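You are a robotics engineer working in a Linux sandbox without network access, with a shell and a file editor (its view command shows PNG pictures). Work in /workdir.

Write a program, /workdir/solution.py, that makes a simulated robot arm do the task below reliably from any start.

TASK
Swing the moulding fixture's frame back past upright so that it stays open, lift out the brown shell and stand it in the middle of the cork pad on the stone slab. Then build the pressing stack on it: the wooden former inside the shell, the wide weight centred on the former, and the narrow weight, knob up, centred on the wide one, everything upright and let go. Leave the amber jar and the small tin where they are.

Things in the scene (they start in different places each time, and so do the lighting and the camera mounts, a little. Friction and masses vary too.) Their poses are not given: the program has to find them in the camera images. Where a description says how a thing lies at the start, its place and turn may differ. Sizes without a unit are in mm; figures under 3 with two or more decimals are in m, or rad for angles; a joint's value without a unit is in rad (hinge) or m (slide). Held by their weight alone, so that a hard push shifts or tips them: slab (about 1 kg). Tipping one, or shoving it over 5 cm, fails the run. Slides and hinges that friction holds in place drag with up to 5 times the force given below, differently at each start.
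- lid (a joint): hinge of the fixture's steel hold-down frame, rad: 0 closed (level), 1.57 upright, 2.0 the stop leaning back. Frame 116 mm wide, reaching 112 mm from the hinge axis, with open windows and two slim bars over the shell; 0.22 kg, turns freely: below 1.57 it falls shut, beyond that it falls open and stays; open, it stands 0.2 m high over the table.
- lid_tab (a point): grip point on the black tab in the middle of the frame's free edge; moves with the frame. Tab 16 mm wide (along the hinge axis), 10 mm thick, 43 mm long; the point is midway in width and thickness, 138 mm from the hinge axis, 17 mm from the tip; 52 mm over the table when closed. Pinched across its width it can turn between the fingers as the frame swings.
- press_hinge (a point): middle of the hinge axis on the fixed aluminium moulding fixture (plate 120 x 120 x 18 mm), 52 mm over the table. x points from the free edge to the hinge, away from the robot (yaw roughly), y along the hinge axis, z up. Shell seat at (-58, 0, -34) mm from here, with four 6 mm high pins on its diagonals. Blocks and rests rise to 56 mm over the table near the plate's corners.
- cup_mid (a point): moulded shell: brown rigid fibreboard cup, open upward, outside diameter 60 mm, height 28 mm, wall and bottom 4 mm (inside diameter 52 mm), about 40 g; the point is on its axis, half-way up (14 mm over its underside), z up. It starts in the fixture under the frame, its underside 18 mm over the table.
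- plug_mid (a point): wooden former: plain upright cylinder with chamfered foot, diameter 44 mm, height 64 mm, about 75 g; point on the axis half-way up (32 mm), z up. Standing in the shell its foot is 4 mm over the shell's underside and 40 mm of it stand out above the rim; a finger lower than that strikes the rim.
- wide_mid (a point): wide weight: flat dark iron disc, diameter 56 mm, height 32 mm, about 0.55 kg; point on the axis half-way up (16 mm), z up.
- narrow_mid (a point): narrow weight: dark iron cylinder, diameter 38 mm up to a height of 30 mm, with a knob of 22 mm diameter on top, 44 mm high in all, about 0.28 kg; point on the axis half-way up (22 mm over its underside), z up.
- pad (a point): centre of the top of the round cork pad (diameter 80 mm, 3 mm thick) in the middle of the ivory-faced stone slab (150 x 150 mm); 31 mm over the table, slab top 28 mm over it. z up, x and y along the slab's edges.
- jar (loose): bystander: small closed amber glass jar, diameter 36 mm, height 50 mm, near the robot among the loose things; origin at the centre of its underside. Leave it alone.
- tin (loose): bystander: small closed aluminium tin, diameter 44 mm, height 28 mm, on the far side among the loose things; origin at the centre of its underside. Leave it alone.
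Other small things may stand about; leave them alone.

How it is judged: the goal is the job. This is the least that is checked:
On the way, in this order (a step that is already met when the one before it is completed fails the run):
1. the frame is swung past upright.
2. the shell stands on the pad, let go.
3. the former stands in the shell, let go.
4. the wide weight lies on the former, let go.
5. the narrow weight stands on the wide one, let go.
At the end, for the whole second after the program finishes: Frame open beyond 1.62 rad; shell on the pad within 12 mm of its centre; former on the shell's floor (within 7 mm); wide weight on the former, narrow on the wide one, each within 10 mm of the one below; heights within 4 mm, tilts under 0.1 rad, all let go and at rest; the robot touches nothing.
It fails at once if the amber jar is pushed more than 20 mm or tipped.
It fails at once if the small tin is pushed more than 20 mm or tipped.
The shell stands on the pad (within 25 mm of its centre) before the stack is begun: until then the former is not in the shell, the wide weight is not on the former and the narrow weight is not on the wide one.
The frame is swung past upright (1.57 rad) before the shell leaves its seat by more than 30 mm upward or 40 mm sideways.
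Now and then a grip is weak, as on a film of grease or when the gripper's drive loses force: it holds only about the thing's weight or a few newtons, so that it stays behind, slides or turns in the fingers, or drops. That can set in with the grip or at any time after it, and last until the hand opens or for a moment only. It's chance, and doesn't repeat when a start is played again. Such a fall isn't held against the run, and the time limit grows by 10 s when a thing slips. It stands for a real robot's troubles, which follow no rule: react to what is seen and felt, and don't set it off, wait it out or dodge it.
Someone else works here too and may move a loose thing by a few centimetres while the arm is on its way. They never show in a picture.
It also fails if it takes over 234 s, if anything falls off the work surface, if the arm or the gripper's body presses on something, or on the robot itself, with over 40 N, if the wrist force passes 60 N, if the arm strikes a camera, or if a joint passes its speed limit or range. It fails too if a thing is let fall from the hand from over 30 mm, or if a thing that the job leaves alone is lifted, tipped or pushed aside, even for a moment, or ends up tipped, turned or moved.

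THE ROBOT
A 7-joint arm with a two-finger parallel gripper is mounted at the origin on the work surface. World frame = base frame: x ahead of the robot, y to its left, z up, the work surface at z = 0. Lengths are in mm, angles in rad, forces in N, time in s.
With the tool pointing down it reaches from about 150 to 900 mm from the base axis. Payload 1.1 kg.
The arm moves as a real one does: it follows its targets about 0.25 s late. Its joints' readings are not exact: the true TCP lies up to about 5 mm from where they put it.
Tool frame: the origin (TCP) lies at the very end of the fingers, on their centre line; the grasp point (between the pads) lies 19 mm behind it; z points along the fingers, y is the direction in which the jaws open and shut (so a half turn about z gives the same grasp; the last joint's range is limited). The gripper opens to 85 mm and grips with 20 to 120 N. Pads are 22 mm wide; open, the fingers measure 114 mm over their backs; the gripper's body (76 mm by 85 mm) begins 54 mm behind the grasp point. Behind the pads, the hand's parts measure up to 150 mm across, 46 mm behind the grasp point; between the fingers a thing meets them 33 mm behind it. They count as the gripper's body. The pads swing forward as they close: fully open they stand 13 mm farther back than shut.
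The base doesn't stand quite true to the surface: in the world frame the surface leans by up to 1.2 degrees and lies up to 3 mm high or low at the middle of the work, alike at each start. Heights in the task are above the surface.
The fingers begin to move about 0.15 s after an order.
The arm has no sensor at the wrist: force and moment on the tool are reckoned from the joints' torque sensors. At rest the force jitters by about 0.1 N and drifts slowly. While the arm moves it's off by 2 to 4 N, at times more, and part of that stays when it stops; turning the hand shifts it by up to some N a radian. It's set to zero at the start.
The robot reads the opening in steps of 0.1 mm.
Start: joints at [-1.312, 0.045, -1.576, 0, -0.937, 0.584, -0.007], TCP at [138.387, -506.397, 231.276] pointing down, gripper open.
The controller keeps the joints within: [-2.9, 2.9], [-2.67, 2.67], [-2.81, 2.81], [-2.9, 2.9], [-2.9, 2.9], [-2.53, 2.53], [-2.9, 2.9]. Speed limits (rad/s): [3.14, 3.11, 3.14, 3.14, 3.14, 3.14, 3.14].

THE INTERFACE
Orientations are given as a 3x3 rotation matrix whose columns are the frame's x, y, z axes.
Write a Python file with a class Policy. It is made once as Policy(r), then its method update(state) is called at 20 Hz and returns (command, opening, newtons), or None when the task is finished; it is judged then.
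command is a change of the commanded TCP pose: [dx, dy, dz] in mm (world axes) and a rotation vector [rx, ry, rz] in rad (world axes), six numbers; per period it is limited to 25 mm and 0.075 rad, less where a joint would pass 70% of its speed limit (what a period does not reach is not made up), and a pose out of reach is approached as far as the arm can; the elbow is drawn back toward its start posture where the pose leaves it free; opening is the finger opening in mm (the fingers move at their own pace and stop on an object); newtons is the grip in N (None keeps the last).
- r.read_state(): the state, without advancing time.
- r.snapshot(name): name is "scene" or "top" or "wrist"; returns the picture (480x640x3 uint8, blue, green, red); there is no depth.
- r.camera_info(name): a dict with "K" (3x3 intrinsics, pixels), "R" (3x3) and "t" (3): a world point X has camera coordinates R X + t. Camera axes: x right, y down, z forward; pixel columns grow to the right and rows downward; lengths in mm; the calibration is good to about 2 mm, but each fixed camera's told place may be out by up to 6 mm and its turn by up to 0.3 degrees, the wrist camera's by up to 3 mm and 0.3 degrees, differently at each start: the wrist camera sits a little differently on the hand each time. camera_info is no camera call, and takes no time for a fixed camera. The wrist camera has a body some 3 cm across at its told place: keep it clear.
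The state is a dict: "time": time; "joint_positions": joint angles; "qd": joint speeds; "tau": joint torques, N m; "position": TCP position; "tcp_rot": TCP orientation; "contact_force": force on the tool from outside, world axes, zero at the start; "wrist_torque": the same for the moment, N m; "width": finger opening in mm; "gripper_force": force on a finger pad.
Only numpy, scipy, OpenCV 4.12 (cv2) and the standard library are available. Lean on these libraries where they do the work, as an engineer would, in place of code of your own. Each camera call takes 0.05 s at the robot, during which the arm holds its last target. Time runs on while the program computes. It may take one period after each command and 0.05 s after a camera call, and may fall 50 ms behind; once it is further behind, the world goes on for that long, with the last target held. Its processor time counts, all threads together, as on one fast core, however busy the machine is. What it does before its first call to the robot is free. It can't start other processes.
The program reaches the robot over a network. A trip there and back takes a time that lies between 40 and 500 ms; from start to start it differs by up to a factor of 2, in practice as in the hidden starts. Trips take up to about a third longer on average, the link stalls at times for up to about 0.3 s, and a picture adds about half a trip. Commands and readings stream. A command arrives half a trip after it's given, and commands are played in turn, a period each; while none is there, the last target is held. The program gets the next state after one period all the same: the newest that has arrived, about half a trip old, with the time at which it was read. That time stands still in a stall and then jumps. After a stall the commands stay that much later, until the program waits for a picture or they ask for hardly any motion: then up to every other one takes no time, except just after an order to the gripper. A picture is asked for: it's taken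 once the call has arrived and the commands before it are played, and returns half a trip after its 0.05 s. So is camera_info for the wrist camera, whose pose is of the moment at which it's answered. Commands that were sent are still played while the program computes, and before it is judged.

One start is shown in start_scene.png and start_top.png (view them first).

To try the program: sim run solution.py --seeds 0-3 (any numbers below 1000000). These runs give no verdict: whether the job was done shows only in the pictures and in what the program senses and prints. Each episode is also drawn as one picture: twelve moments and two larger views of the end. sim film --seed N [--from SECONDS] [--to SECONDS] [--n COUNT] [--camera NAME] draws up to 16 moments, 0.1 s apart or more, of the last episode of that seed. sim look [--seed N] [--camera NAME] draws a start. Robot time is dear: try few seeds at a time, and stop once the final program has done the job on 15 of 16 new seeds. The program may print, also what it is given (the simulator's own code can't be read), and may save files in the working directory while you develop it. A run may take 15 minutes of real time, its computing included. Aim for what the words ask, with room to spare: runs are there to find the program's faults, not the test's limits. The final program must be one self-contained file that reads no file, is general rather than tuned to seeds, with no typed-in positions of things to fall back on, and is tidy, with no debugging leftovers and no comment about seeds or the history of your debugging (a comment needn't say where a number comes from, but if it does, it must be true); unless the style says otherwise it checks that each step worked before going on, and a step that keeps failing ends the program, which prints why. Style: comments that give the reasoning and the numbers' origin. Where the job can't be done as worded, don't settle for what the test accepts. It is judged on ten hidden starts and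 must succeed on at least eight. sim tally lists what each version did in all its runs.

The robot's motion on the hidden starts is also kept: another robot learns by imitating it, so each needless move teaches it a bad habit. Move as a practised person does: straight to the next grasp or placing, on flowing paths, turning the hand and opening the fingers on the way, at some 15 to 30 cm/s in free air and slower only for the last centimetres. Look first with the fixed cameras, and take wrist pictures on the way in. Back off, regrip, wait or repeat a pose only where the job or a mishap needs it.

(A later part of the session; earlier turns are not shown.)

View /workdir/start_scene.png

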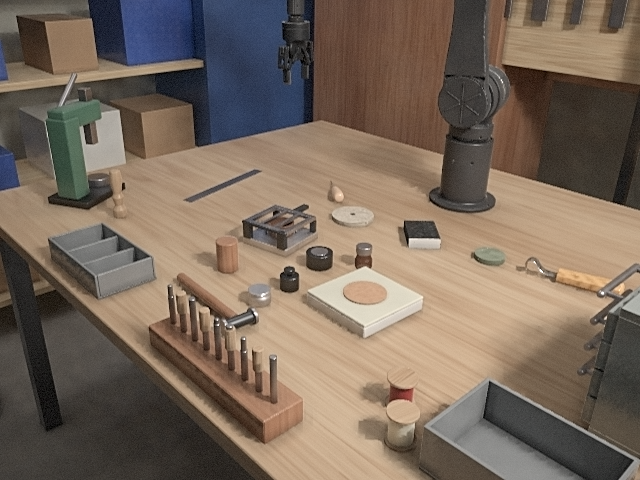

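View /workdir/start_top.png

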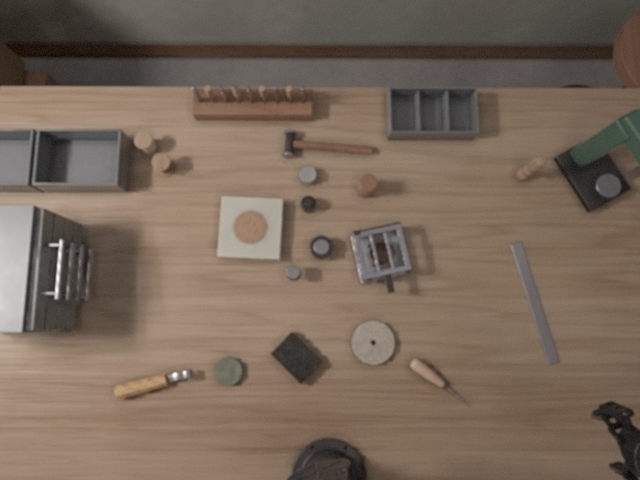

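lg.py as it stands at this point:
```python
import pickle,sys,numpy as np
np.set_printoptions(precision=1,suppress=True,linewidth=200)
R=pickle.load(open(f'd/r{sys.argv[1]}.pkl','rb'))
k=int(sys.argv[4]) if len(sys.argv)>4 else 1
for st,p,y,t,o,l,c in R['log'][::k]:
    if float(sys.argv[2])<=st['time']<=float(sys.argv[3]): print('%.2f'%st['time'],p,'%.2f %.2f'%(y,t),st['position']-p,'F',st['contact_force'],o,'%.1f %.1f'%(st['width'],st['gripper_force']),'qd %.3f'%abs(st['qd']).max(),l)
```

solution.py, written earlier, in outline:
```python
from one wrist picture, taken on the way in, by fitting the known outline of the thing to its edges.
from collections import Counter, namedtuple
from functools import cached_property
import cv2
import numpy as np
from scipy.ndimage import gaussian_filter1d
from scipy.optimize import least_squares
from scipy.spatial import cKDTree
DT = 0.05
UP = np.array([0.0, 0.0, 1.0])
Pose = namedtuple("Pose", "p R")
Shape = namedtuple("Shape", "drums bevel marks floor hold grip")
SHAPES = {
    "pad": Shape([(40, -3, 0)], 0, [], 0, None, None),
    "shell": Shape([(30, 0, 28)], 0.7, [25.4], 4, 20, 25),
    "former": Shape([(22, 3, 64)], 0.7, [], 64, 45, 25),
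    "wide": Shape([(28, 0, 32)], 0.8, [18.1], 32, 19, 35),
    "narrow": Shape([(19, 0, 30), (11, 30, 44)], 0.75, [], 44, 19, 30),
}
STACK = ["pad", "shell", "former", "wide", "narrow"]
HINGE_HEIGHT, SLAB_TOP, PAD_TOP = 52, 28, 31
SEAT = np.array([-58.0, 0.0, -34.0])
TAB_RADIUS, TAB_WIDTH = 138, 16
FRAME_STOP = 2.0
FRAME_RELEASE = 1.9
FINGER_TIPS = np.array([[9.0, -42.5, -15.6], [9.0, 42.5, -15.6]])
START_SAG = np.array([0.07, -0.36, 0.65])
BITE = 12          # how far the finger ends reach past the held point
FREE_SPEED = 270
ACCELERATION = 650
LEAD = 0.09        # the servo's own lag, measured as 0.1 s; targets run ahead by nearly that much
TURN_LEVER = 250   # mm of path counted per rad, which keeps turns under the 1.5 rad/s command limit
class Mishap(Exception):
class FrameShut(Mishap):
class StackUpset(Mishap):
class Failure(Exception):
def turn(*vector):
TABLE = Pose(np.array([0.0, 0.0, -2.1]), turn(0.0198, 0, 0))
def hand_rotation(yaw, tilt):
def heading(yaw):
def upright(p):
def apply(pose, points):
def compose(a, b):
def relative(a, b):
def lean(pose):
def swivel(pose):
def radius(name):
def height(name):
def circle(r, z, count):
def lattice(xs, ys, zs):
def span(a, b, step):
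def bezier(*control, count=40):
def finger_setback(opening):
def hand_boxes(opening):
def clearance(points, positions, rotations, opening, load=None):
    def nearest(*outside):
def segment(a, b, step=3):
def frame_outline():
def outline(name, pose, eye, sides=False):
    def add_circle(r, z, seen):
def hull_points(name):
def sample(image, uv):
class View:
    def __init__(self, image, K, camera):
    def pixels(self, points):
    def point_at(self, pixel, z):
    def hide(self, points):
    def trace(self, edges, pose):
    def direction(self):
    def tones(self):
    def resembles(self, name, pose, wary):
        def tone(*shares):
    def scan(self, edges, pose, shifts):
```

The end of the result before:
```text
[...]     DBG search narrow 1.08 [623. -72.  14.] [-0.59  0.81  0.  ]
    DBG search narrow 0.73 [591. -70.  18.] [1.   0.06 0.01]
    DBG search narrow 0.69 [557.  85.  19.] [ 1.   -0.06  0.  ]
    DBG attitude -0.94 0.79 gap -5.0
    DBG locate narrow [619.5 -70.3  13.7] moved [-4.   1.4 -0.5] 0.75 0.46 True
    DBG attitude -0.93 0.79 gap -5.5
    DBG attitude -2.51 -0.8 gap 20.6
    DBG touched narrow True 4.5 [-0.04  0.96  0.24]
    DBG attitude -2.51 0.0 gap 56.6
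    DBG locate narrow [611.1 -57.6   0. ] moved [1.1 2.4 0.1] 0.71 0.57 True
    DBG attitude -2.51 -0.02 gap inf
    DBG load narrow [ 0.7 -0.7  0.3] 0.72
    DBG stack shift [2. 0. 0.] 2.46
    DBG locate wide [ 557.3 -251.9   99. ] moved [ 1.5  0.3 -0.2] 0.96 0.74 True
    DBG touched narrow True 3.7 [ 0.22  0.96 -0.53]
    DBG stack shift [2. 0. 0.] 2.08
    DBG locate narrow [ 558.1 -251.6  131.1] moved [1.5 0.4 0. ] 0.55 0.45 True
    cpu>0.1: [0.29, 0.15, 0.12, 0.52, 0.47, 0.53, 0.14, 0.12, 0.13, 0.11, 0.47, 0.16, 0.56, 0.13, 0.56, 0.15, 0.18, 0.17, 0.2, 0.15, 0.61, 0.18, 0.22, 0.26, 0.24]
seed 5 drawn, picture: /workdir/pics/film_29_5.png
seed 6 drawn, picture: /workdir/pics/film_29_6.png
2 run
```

```bash
cd /workdir; python3 lg.py 117937 26.0 28.3; cat > ev3.py <<'E'
from solution import *
import pickle
R=pickle.load(open('d/r117938.pkl','rb'))
for i,P in enumerate(R['pics']):
    if P['load'] and P['load'][0]=='wide':
        v=View(R['raw'][P['k']][1],P['K'],Pose(*P['cam'])); q=Pose(*P['things']['former'])
        uv=v.pixels(apply(q,np.vstack([circle(22*s,64,20) for s in(.2,.45,.7)])))
        print(i,[np.median(sample(f,uv[None])) for f in v.tones]); cv2.imwrite('w.png',v.image); break
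E
python3 ev3.py
```

View /workdir/w.png

View /workdir/pics/film_29_6.png

```text
26.01 [546.5 -84.8  21.7] -0.35 0.00 [ 1.9 -1.4 61.5] F [-3.7 -0.4  0.3] 80 80.0 0.0 qd 0.042 None
26.01 [546.5 -84.8  15.6] -0.35 0.00 [ 1.9 -1.4 67.6] F [-3.7 -0.4  0.3] 80 80.0 0.0 qd 0.042 None
26.12 [546.5 -84.8  11.4] -0.35 0.00 [ 1.8 -1.4 65.8] F [-2.9  0.4  1. ] 80 80.0 0.0 qd 0.104 None
26.16 [546.5 -84.8   8.5] -0.35 0.00 [ 1.6 -1.4 64.6] F [-3.4  0.1  1.3] 80 80.0 0.0 qd 0.128 None
26.21 [546.5 -84.8   5.9] -0.35 0.00 [ 1.3 -1.4 61. ] F [-3.2  0.3  0.8] 80 80.0 0.0 qd 0.156 None
26.27 [546.5 -84.8   3.5] -0.35 0.00 [ 0.6 -1.1 55.3] F [-2.9 -1.3  0.3] 80 80.0 0.0 qd 0.163 None
26.29 [546.5 -84.8   1.9] -0.35 0.00 [ 0.1 -1.  53.6] F [-3.7 -0.9  0.1] 80 80.0 0.0 qd 0.150 None
26.36 [546.5 -84.8   1.6] -0.35 0.00 [-0.8 -0.8 46.6] F [-3.  -0.3  0. ] 80 80.0 0.0 qd 0.124 None
26.42 [546.5 -84.8   2.2] -0.35 0.00 [-0.4 -1.  40.2] F [-3.1 -0.6  0.6] 80 80.0 0.0 qd 0.137 None
26.46 [546.5 -84.8   2.7] -0.35 0.00 [ 0.1 -1.  35.2] F [-4.2  0.3  0.4] 80 80.0 0.0 qd 0.154 None
26.52 [546.5 -84.8   3. ] -0.35 0.00 [ 0.4 -0.9 27.8] F [-3.5 -0.8  1.7] 80 80.0 0.0 qd 0.171 None
26.57 [546.5 -84.8   3. ] -0.35 0.00 [ 0.2 -0.7 21.6] F [-2.9 -0.1  0.7] 0.0 80.0 0.0 qd 0.169 None
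26.62 [546.5 -84.8   3. ] -0.35 0.00 [-0.2 -0.5 15.7] F [-4.2 -0.3  0.5] 0.0 80.0 0.0 qd 0.152 None
26.67 [546.5 -84.8   3. ] -0.35 0.00 [-0.4 -0.3 10.7] F [-3.3 -0.6  0.1] 0.0 80.0 0.0 qd 0.130 None
26.71 [546.5 -84.8   3. ] -0.35 0.00 [-0.5 -0.2  7.1] F [-2.7 -1.1  1.4] 0.0 80.0 0.0 qd 0.111 None
26.77 [546.5 -84.8   3. ] -0.35 0.00 [-0.4 -0.2  3.1] F [-3.4  0.1  0.1] 0.0 80.0 0.0 qd 0.087 None
26.80 [546.5 -84.8   3. ] -0.35 0.00 [-0.3 -0.1  1.3] F [-3.4 -0.8  0.1] 0.0 80.0 0.0 qd 0.073 None
26.86 [546.5 -84.8   3. ] -0.35 0.00 [-0.2 -0.1 -1.1] F [-4.2  0.5  0.8] 0.0 80.0 0.0 qd 0.047 None
26.92 [546.5 -84.8   3. ] -0.35 0.00 [-0.2 -0.  -2.5] F [-4.2 -0.2  0.7] 0.0 80.0 0.0 qd 0.022 None
26.97 [546.5 -84.8   3. ] -0.35 0.00 [-0.1 -0.1 -3. ] F [-3.5 -0.6  0.5] 0.0 80.0 0.0 qd 0.010 None
27.01 [546.5 -84.8   3. ] -0.35 0.00 [ 0.1 -0.1 -3.1] F [-3.5 -0.7  0.4] 0.0 80.0 0.0 qd 0.008 None
27.07 [546.5 -84.8   3. ] -0.35 0.00 [ 0.3 -0.1 -3.1] F [-4.2 -1.3  0.5] 0.0 75.5 0.0 qd 0.006 None
27.11 [546.5 -84.8   3. ] -0.35 0.00 [ 0.3 -0.2 -3.2] F [-3.9 -1.5  0.7] 0.0 69.7 0.0 qd 0.004 None
27.17 [546.5 -84.8   3. ] -0.35 0.00 [ 0.4 -0.2 -3.2] F [-3.7 -1.5  1. ] 0.0 61.5 0.0 qd 0.006 None
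27.22 [546.5 -84.8   3. ] -0.35 0.00 [ 0.7 -0.2 -3. ] F [-5.4 -0.7 19.2] 0.0 59.1 25.8 qd 0.005 None
27.27 [546.5 -84.8   3. ] -0.35 0.00 [ 0.7 -0.2 -3. ] F [-6.  -0.5 19.2] 0.0 59.1 25.8 qd 0.001 None
27.32 [546.5 -84.8   8.1] -0.35 0.00 [ 0.7 -0.2 -8.1] F [-6.  -0.5 19.2] 0.0 59.1 25.8 qd 0.001 shell
27.37 [546.5 -84.8  12.7] -0.35 0.00 [  0.7  -0.2 -12.7] F [-5.8 -0.4 19.3] 0.0 59.1 25.8 qd 0.001 shell
27.41 [546.5 -84.8  19.5] -0.35 0.00 [  0.6  -0.2 -19.8] F [-4.1 -0.2  1.3] 0.0 58.0 27.2 qd 0.007 shell
27.47 [546.5 -84.9  28.1] -0.35 0.00 [  0.6  -0.  -28.4] F [-3.6 -0.6  1.5] 0.0 58.2 11.3 qd 0.002 shell
27.50 [546.3 -86.1  36.9] -0.35 0.00 [  0.7   1.2 -37.3] F [-3.2 -0.3  1.2] 0.0 58.4 4.7 qd 0.001 shell
27.57 [545.9 -89.9  44.3] -0.36 0.00 [  1.2   5.  -44.7] F [-3.8  0.1  1.4] 0.0 58.4 3.0 qd 0.002 shell
27.61 [545.  -96.7  49.8] -0.37 0.00 [  2.   11.7 -50.3] F [-3.1  0.2  1.8] 0.0 58.4 2.9 qd 0.002 shell
27.66 [ 543.9 -105.8   54.1] -0.40 0.00 [  3.1  20.9 -54.7] F [-3.2 -0.2  1.6] 0.0 58.4 2.9 qd 0.000 shell
27.72 [ 542.6 -116.    58.3] -0.43 0.00 [  4.4  31.  -58.8] F [-3.6 -0.3  1.4] 0.0 58.4 2.8 qd 0.001 shell
27.76 [ 541.3 -126.5   62.1] -0.47 0.00 [  5.7  41.5 -62.6] F [-3.2 -0.2  0.8] 0.0 58.4 2.8 qd 0.006 shell
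27.82 [ 540.  -136.7   65.4] -0.51 0.00 [  6.   52.  -65.1] F [-4.   0.1 -0.6] 0.0 58.4 2.7 qd 0.075 shell
27.86 [ 538.8 -146.5   68.3] -0.55 0.00 [  5.5  62.2 -65.9] F [-2.6 -0.6 -1.2] 0.0 58.4 2.5 qd 0.127 shell
27.90 [ 537.6 -156.1   70.9] -0.58 0.00 [  5.1  72.1 -64.9] F [-3.2 -0.1  0.3] 0.0 58.4 2.2 qd 0.167 shell
27.97 [ 536.4 -165.9   73.3] -0.62 0.00 [  6.6  81.7 -58.2] F [-3.3  0.6 -1.4] 0.0 58.4 1.3 qd 0.210 shell
28.02 [ 535.2 -175.9   75.5] -0.65 0.00 [  9.2  90.2 -52.4] F [-3.5  1.8  0.8] 0.0 55.4 0.0 qd 0.208 shell
28.07 [ 535.2 -175.9   75.5] -0.65 0.00 [ 10.4  86.7 -44.5] F [-3.7  1.   0.5] 80 47.8 0.0 qd 0.183 None
28.11 [ 535.2 -175.9   75.5] -0.65 0.00 [ 10.8  82.3 -38.6] F [-3.4  0.9  0.1] 80 41.4 0.0 qd 0.216 None
28.17 [ 535.2 -175.9   75.5] -0.65 0.00 [ 10.4  74.1 -31.7] F [-2.4  0.5  0.9] 80 32.2 0.0 qd 0.284 None
28.21 [ 535.2 -175.9   75.5] -0.65 0.00 [  9.6  67.2 -27.6] F [-3.6  1.3  0.1] 80 25.5 0.0 qd 0.316 None
28.27 [ 535.2 -175.9   75.5] -0.65 0.00 [  8.3  56.5 -22.8] F [-3.1 -0.   0.1] 80 16.2 0.0 qd 0.338 None
15 [np.float32(-0.8569599), np.float32(0.13807642), np.float32(-0.17731462)]
```

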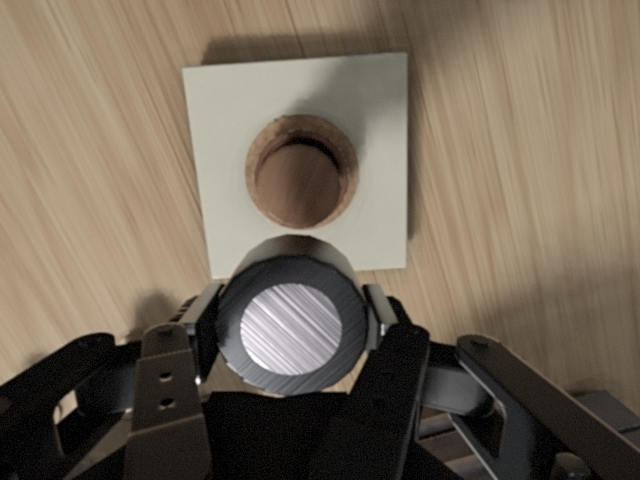

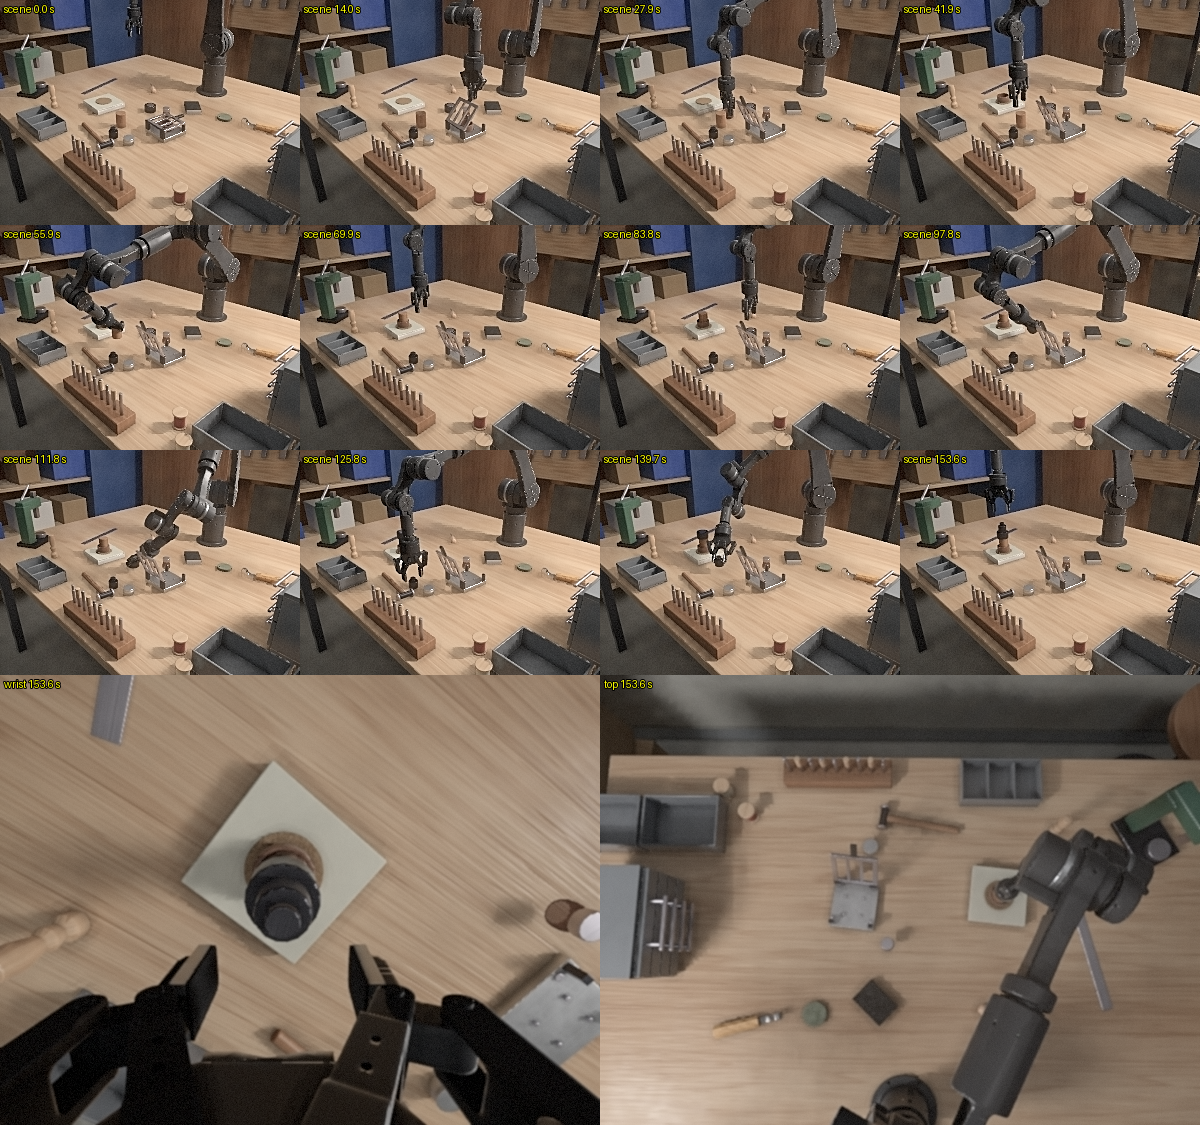

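```bash
cd /workdir; python3 - <<'E'
import pickle,numpy as np
from solution import *
np.set_printoptions(precision=2,suppress=True,linewidth=200)
for r in (117937,117938,7,6):
    L=pickle.load(open(f'd/r{r}.pkl','rb'))['log']; print(r)
    still=0
    for a,b in zip(L,L[1:]):
        dp=np.linalg.norm(b[1]-a[1]); dr=np.hypot(b[2]-a[2],b[3]-a[3]); t=b[0]['time']
        if dp>22 or dr>.072: print('  big %.1f dp %.1f dr %.3f'%(t,dp,dr))
        if t-a[0]['time']>.38 and abs(b[0]['qd']).max()<.02 and r==117937:
            q=relative(TABLE,Pose(b[0]['position'],b[0]['tcp_rot'])); print('   rest %.1f'%t,q.p-a[1],cv2.Rodrigues(q.R@hand_rotation(a[2],a[3]).T)[0].ravel()*1000)
E
```

```text
117937
   rest 1.6 [-1.11 -2.05 -4.83] [-18.37   0.3   -0.02]
   rest 5.8 [-2.38 -1.99  4.21] [-0.19 -1.23  2.01]
   rest 11.2 [0.56 0.03 5.19] [-0.18 -1.42  0.07]
   rest 16.8 [ 0.18 -0.24  5.25] [-0.12 -1.3  -0.14]
   rest 23.4 [ 0.04 -0.08 -5.08] [-1.08 -0.95  0.03]
   rest 25.7 [ 0.67 -0.02  5.61] [-0.7  -1.96 -0.13]
   rest 30.8 [-0.03 -0.13 -5.1 ] [-1.08 -0.84 -0.01]
   rest 33.1 [0.22 0.33 5.42] [-0.66 -1.51  0.04]
   rest 36.8 [-3.21  4.08  1.26] [-0.69 -0.65  0.21]
   rest 41.3 [ 1.41 -0.87  4.98] [-1.49 -0.46 -0.36]
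   rest 45.3 [-0.06  0.5   0.03] [-0.81  0.17  0.61]
   rest 47.9 [-0.07 -0.05 -5.09] [-1.31 -0.27 -0.04]
   rest 51.4 [-2.51 -0.27  6.43] [ -1.66  18.54 -32.44]
   rest 62.6 [0.88 0.75 6.32] [  7.57  22.3  -30.71]
   rest 66.4 [-2.89  5.18  2.74] [  7.46  23.81 -30.  ]
   rest 71.0 [0.37 0.45 6.49] [  7.9   22.92 -31.48]
   rest 76.3 [-0.79  0.32 -3.64] [  7.29  22.52 -30.59]
   rest 78.1 [-0.84  0.17 -3.71] [  6.88  22.55 -30.59]
   rest 80.8 [-0.81  0.33 -3.7 ] [  7.27  22.54 -30.54]
   rest 83.5 [ 0.36 -0.38  6.55] [  7.04  22.47 -30.67]
   rest 87.4 [-0.89  0.55  1.68] [  6.9   22.87 -29.89]
   rest 90.0 [-0.73  0.27 -3.62] [  7.21  22.33 -30.61]
   rest 92.7 [-0.77  2.67  6.2 ] [ 18.75  -2.06 -34.29]
   rest 103.9 [-2.48  0.81  4.06] [ 11.36  21.19 -49.28]
   rest 115.6 [0.01 1.42 5.01] [-14.41  29.01 -49.87]
   rest 119.5 [-4.63  3.81  0.82] [-15.05  30.44 -48.94]
   rest 125.0 [-0.78  1.25  4.86] [ 21.49  24.46 -49.83]
   rest 131.3 [-0.15  0.87 -5.44] [ 21.58  24.67 -49.69]
   rest 134.2 [-0.85  3.67  3.96] [ 23.79  -2.32 -55.21]
   rest 144.3 [-1.11  0.08  4.59] [ 33.11   3.04 -49.78]
   rest 148.4 [3.45 4.28 0.78] [ 34.37   3.46 -48.82]
117938
7
6
```

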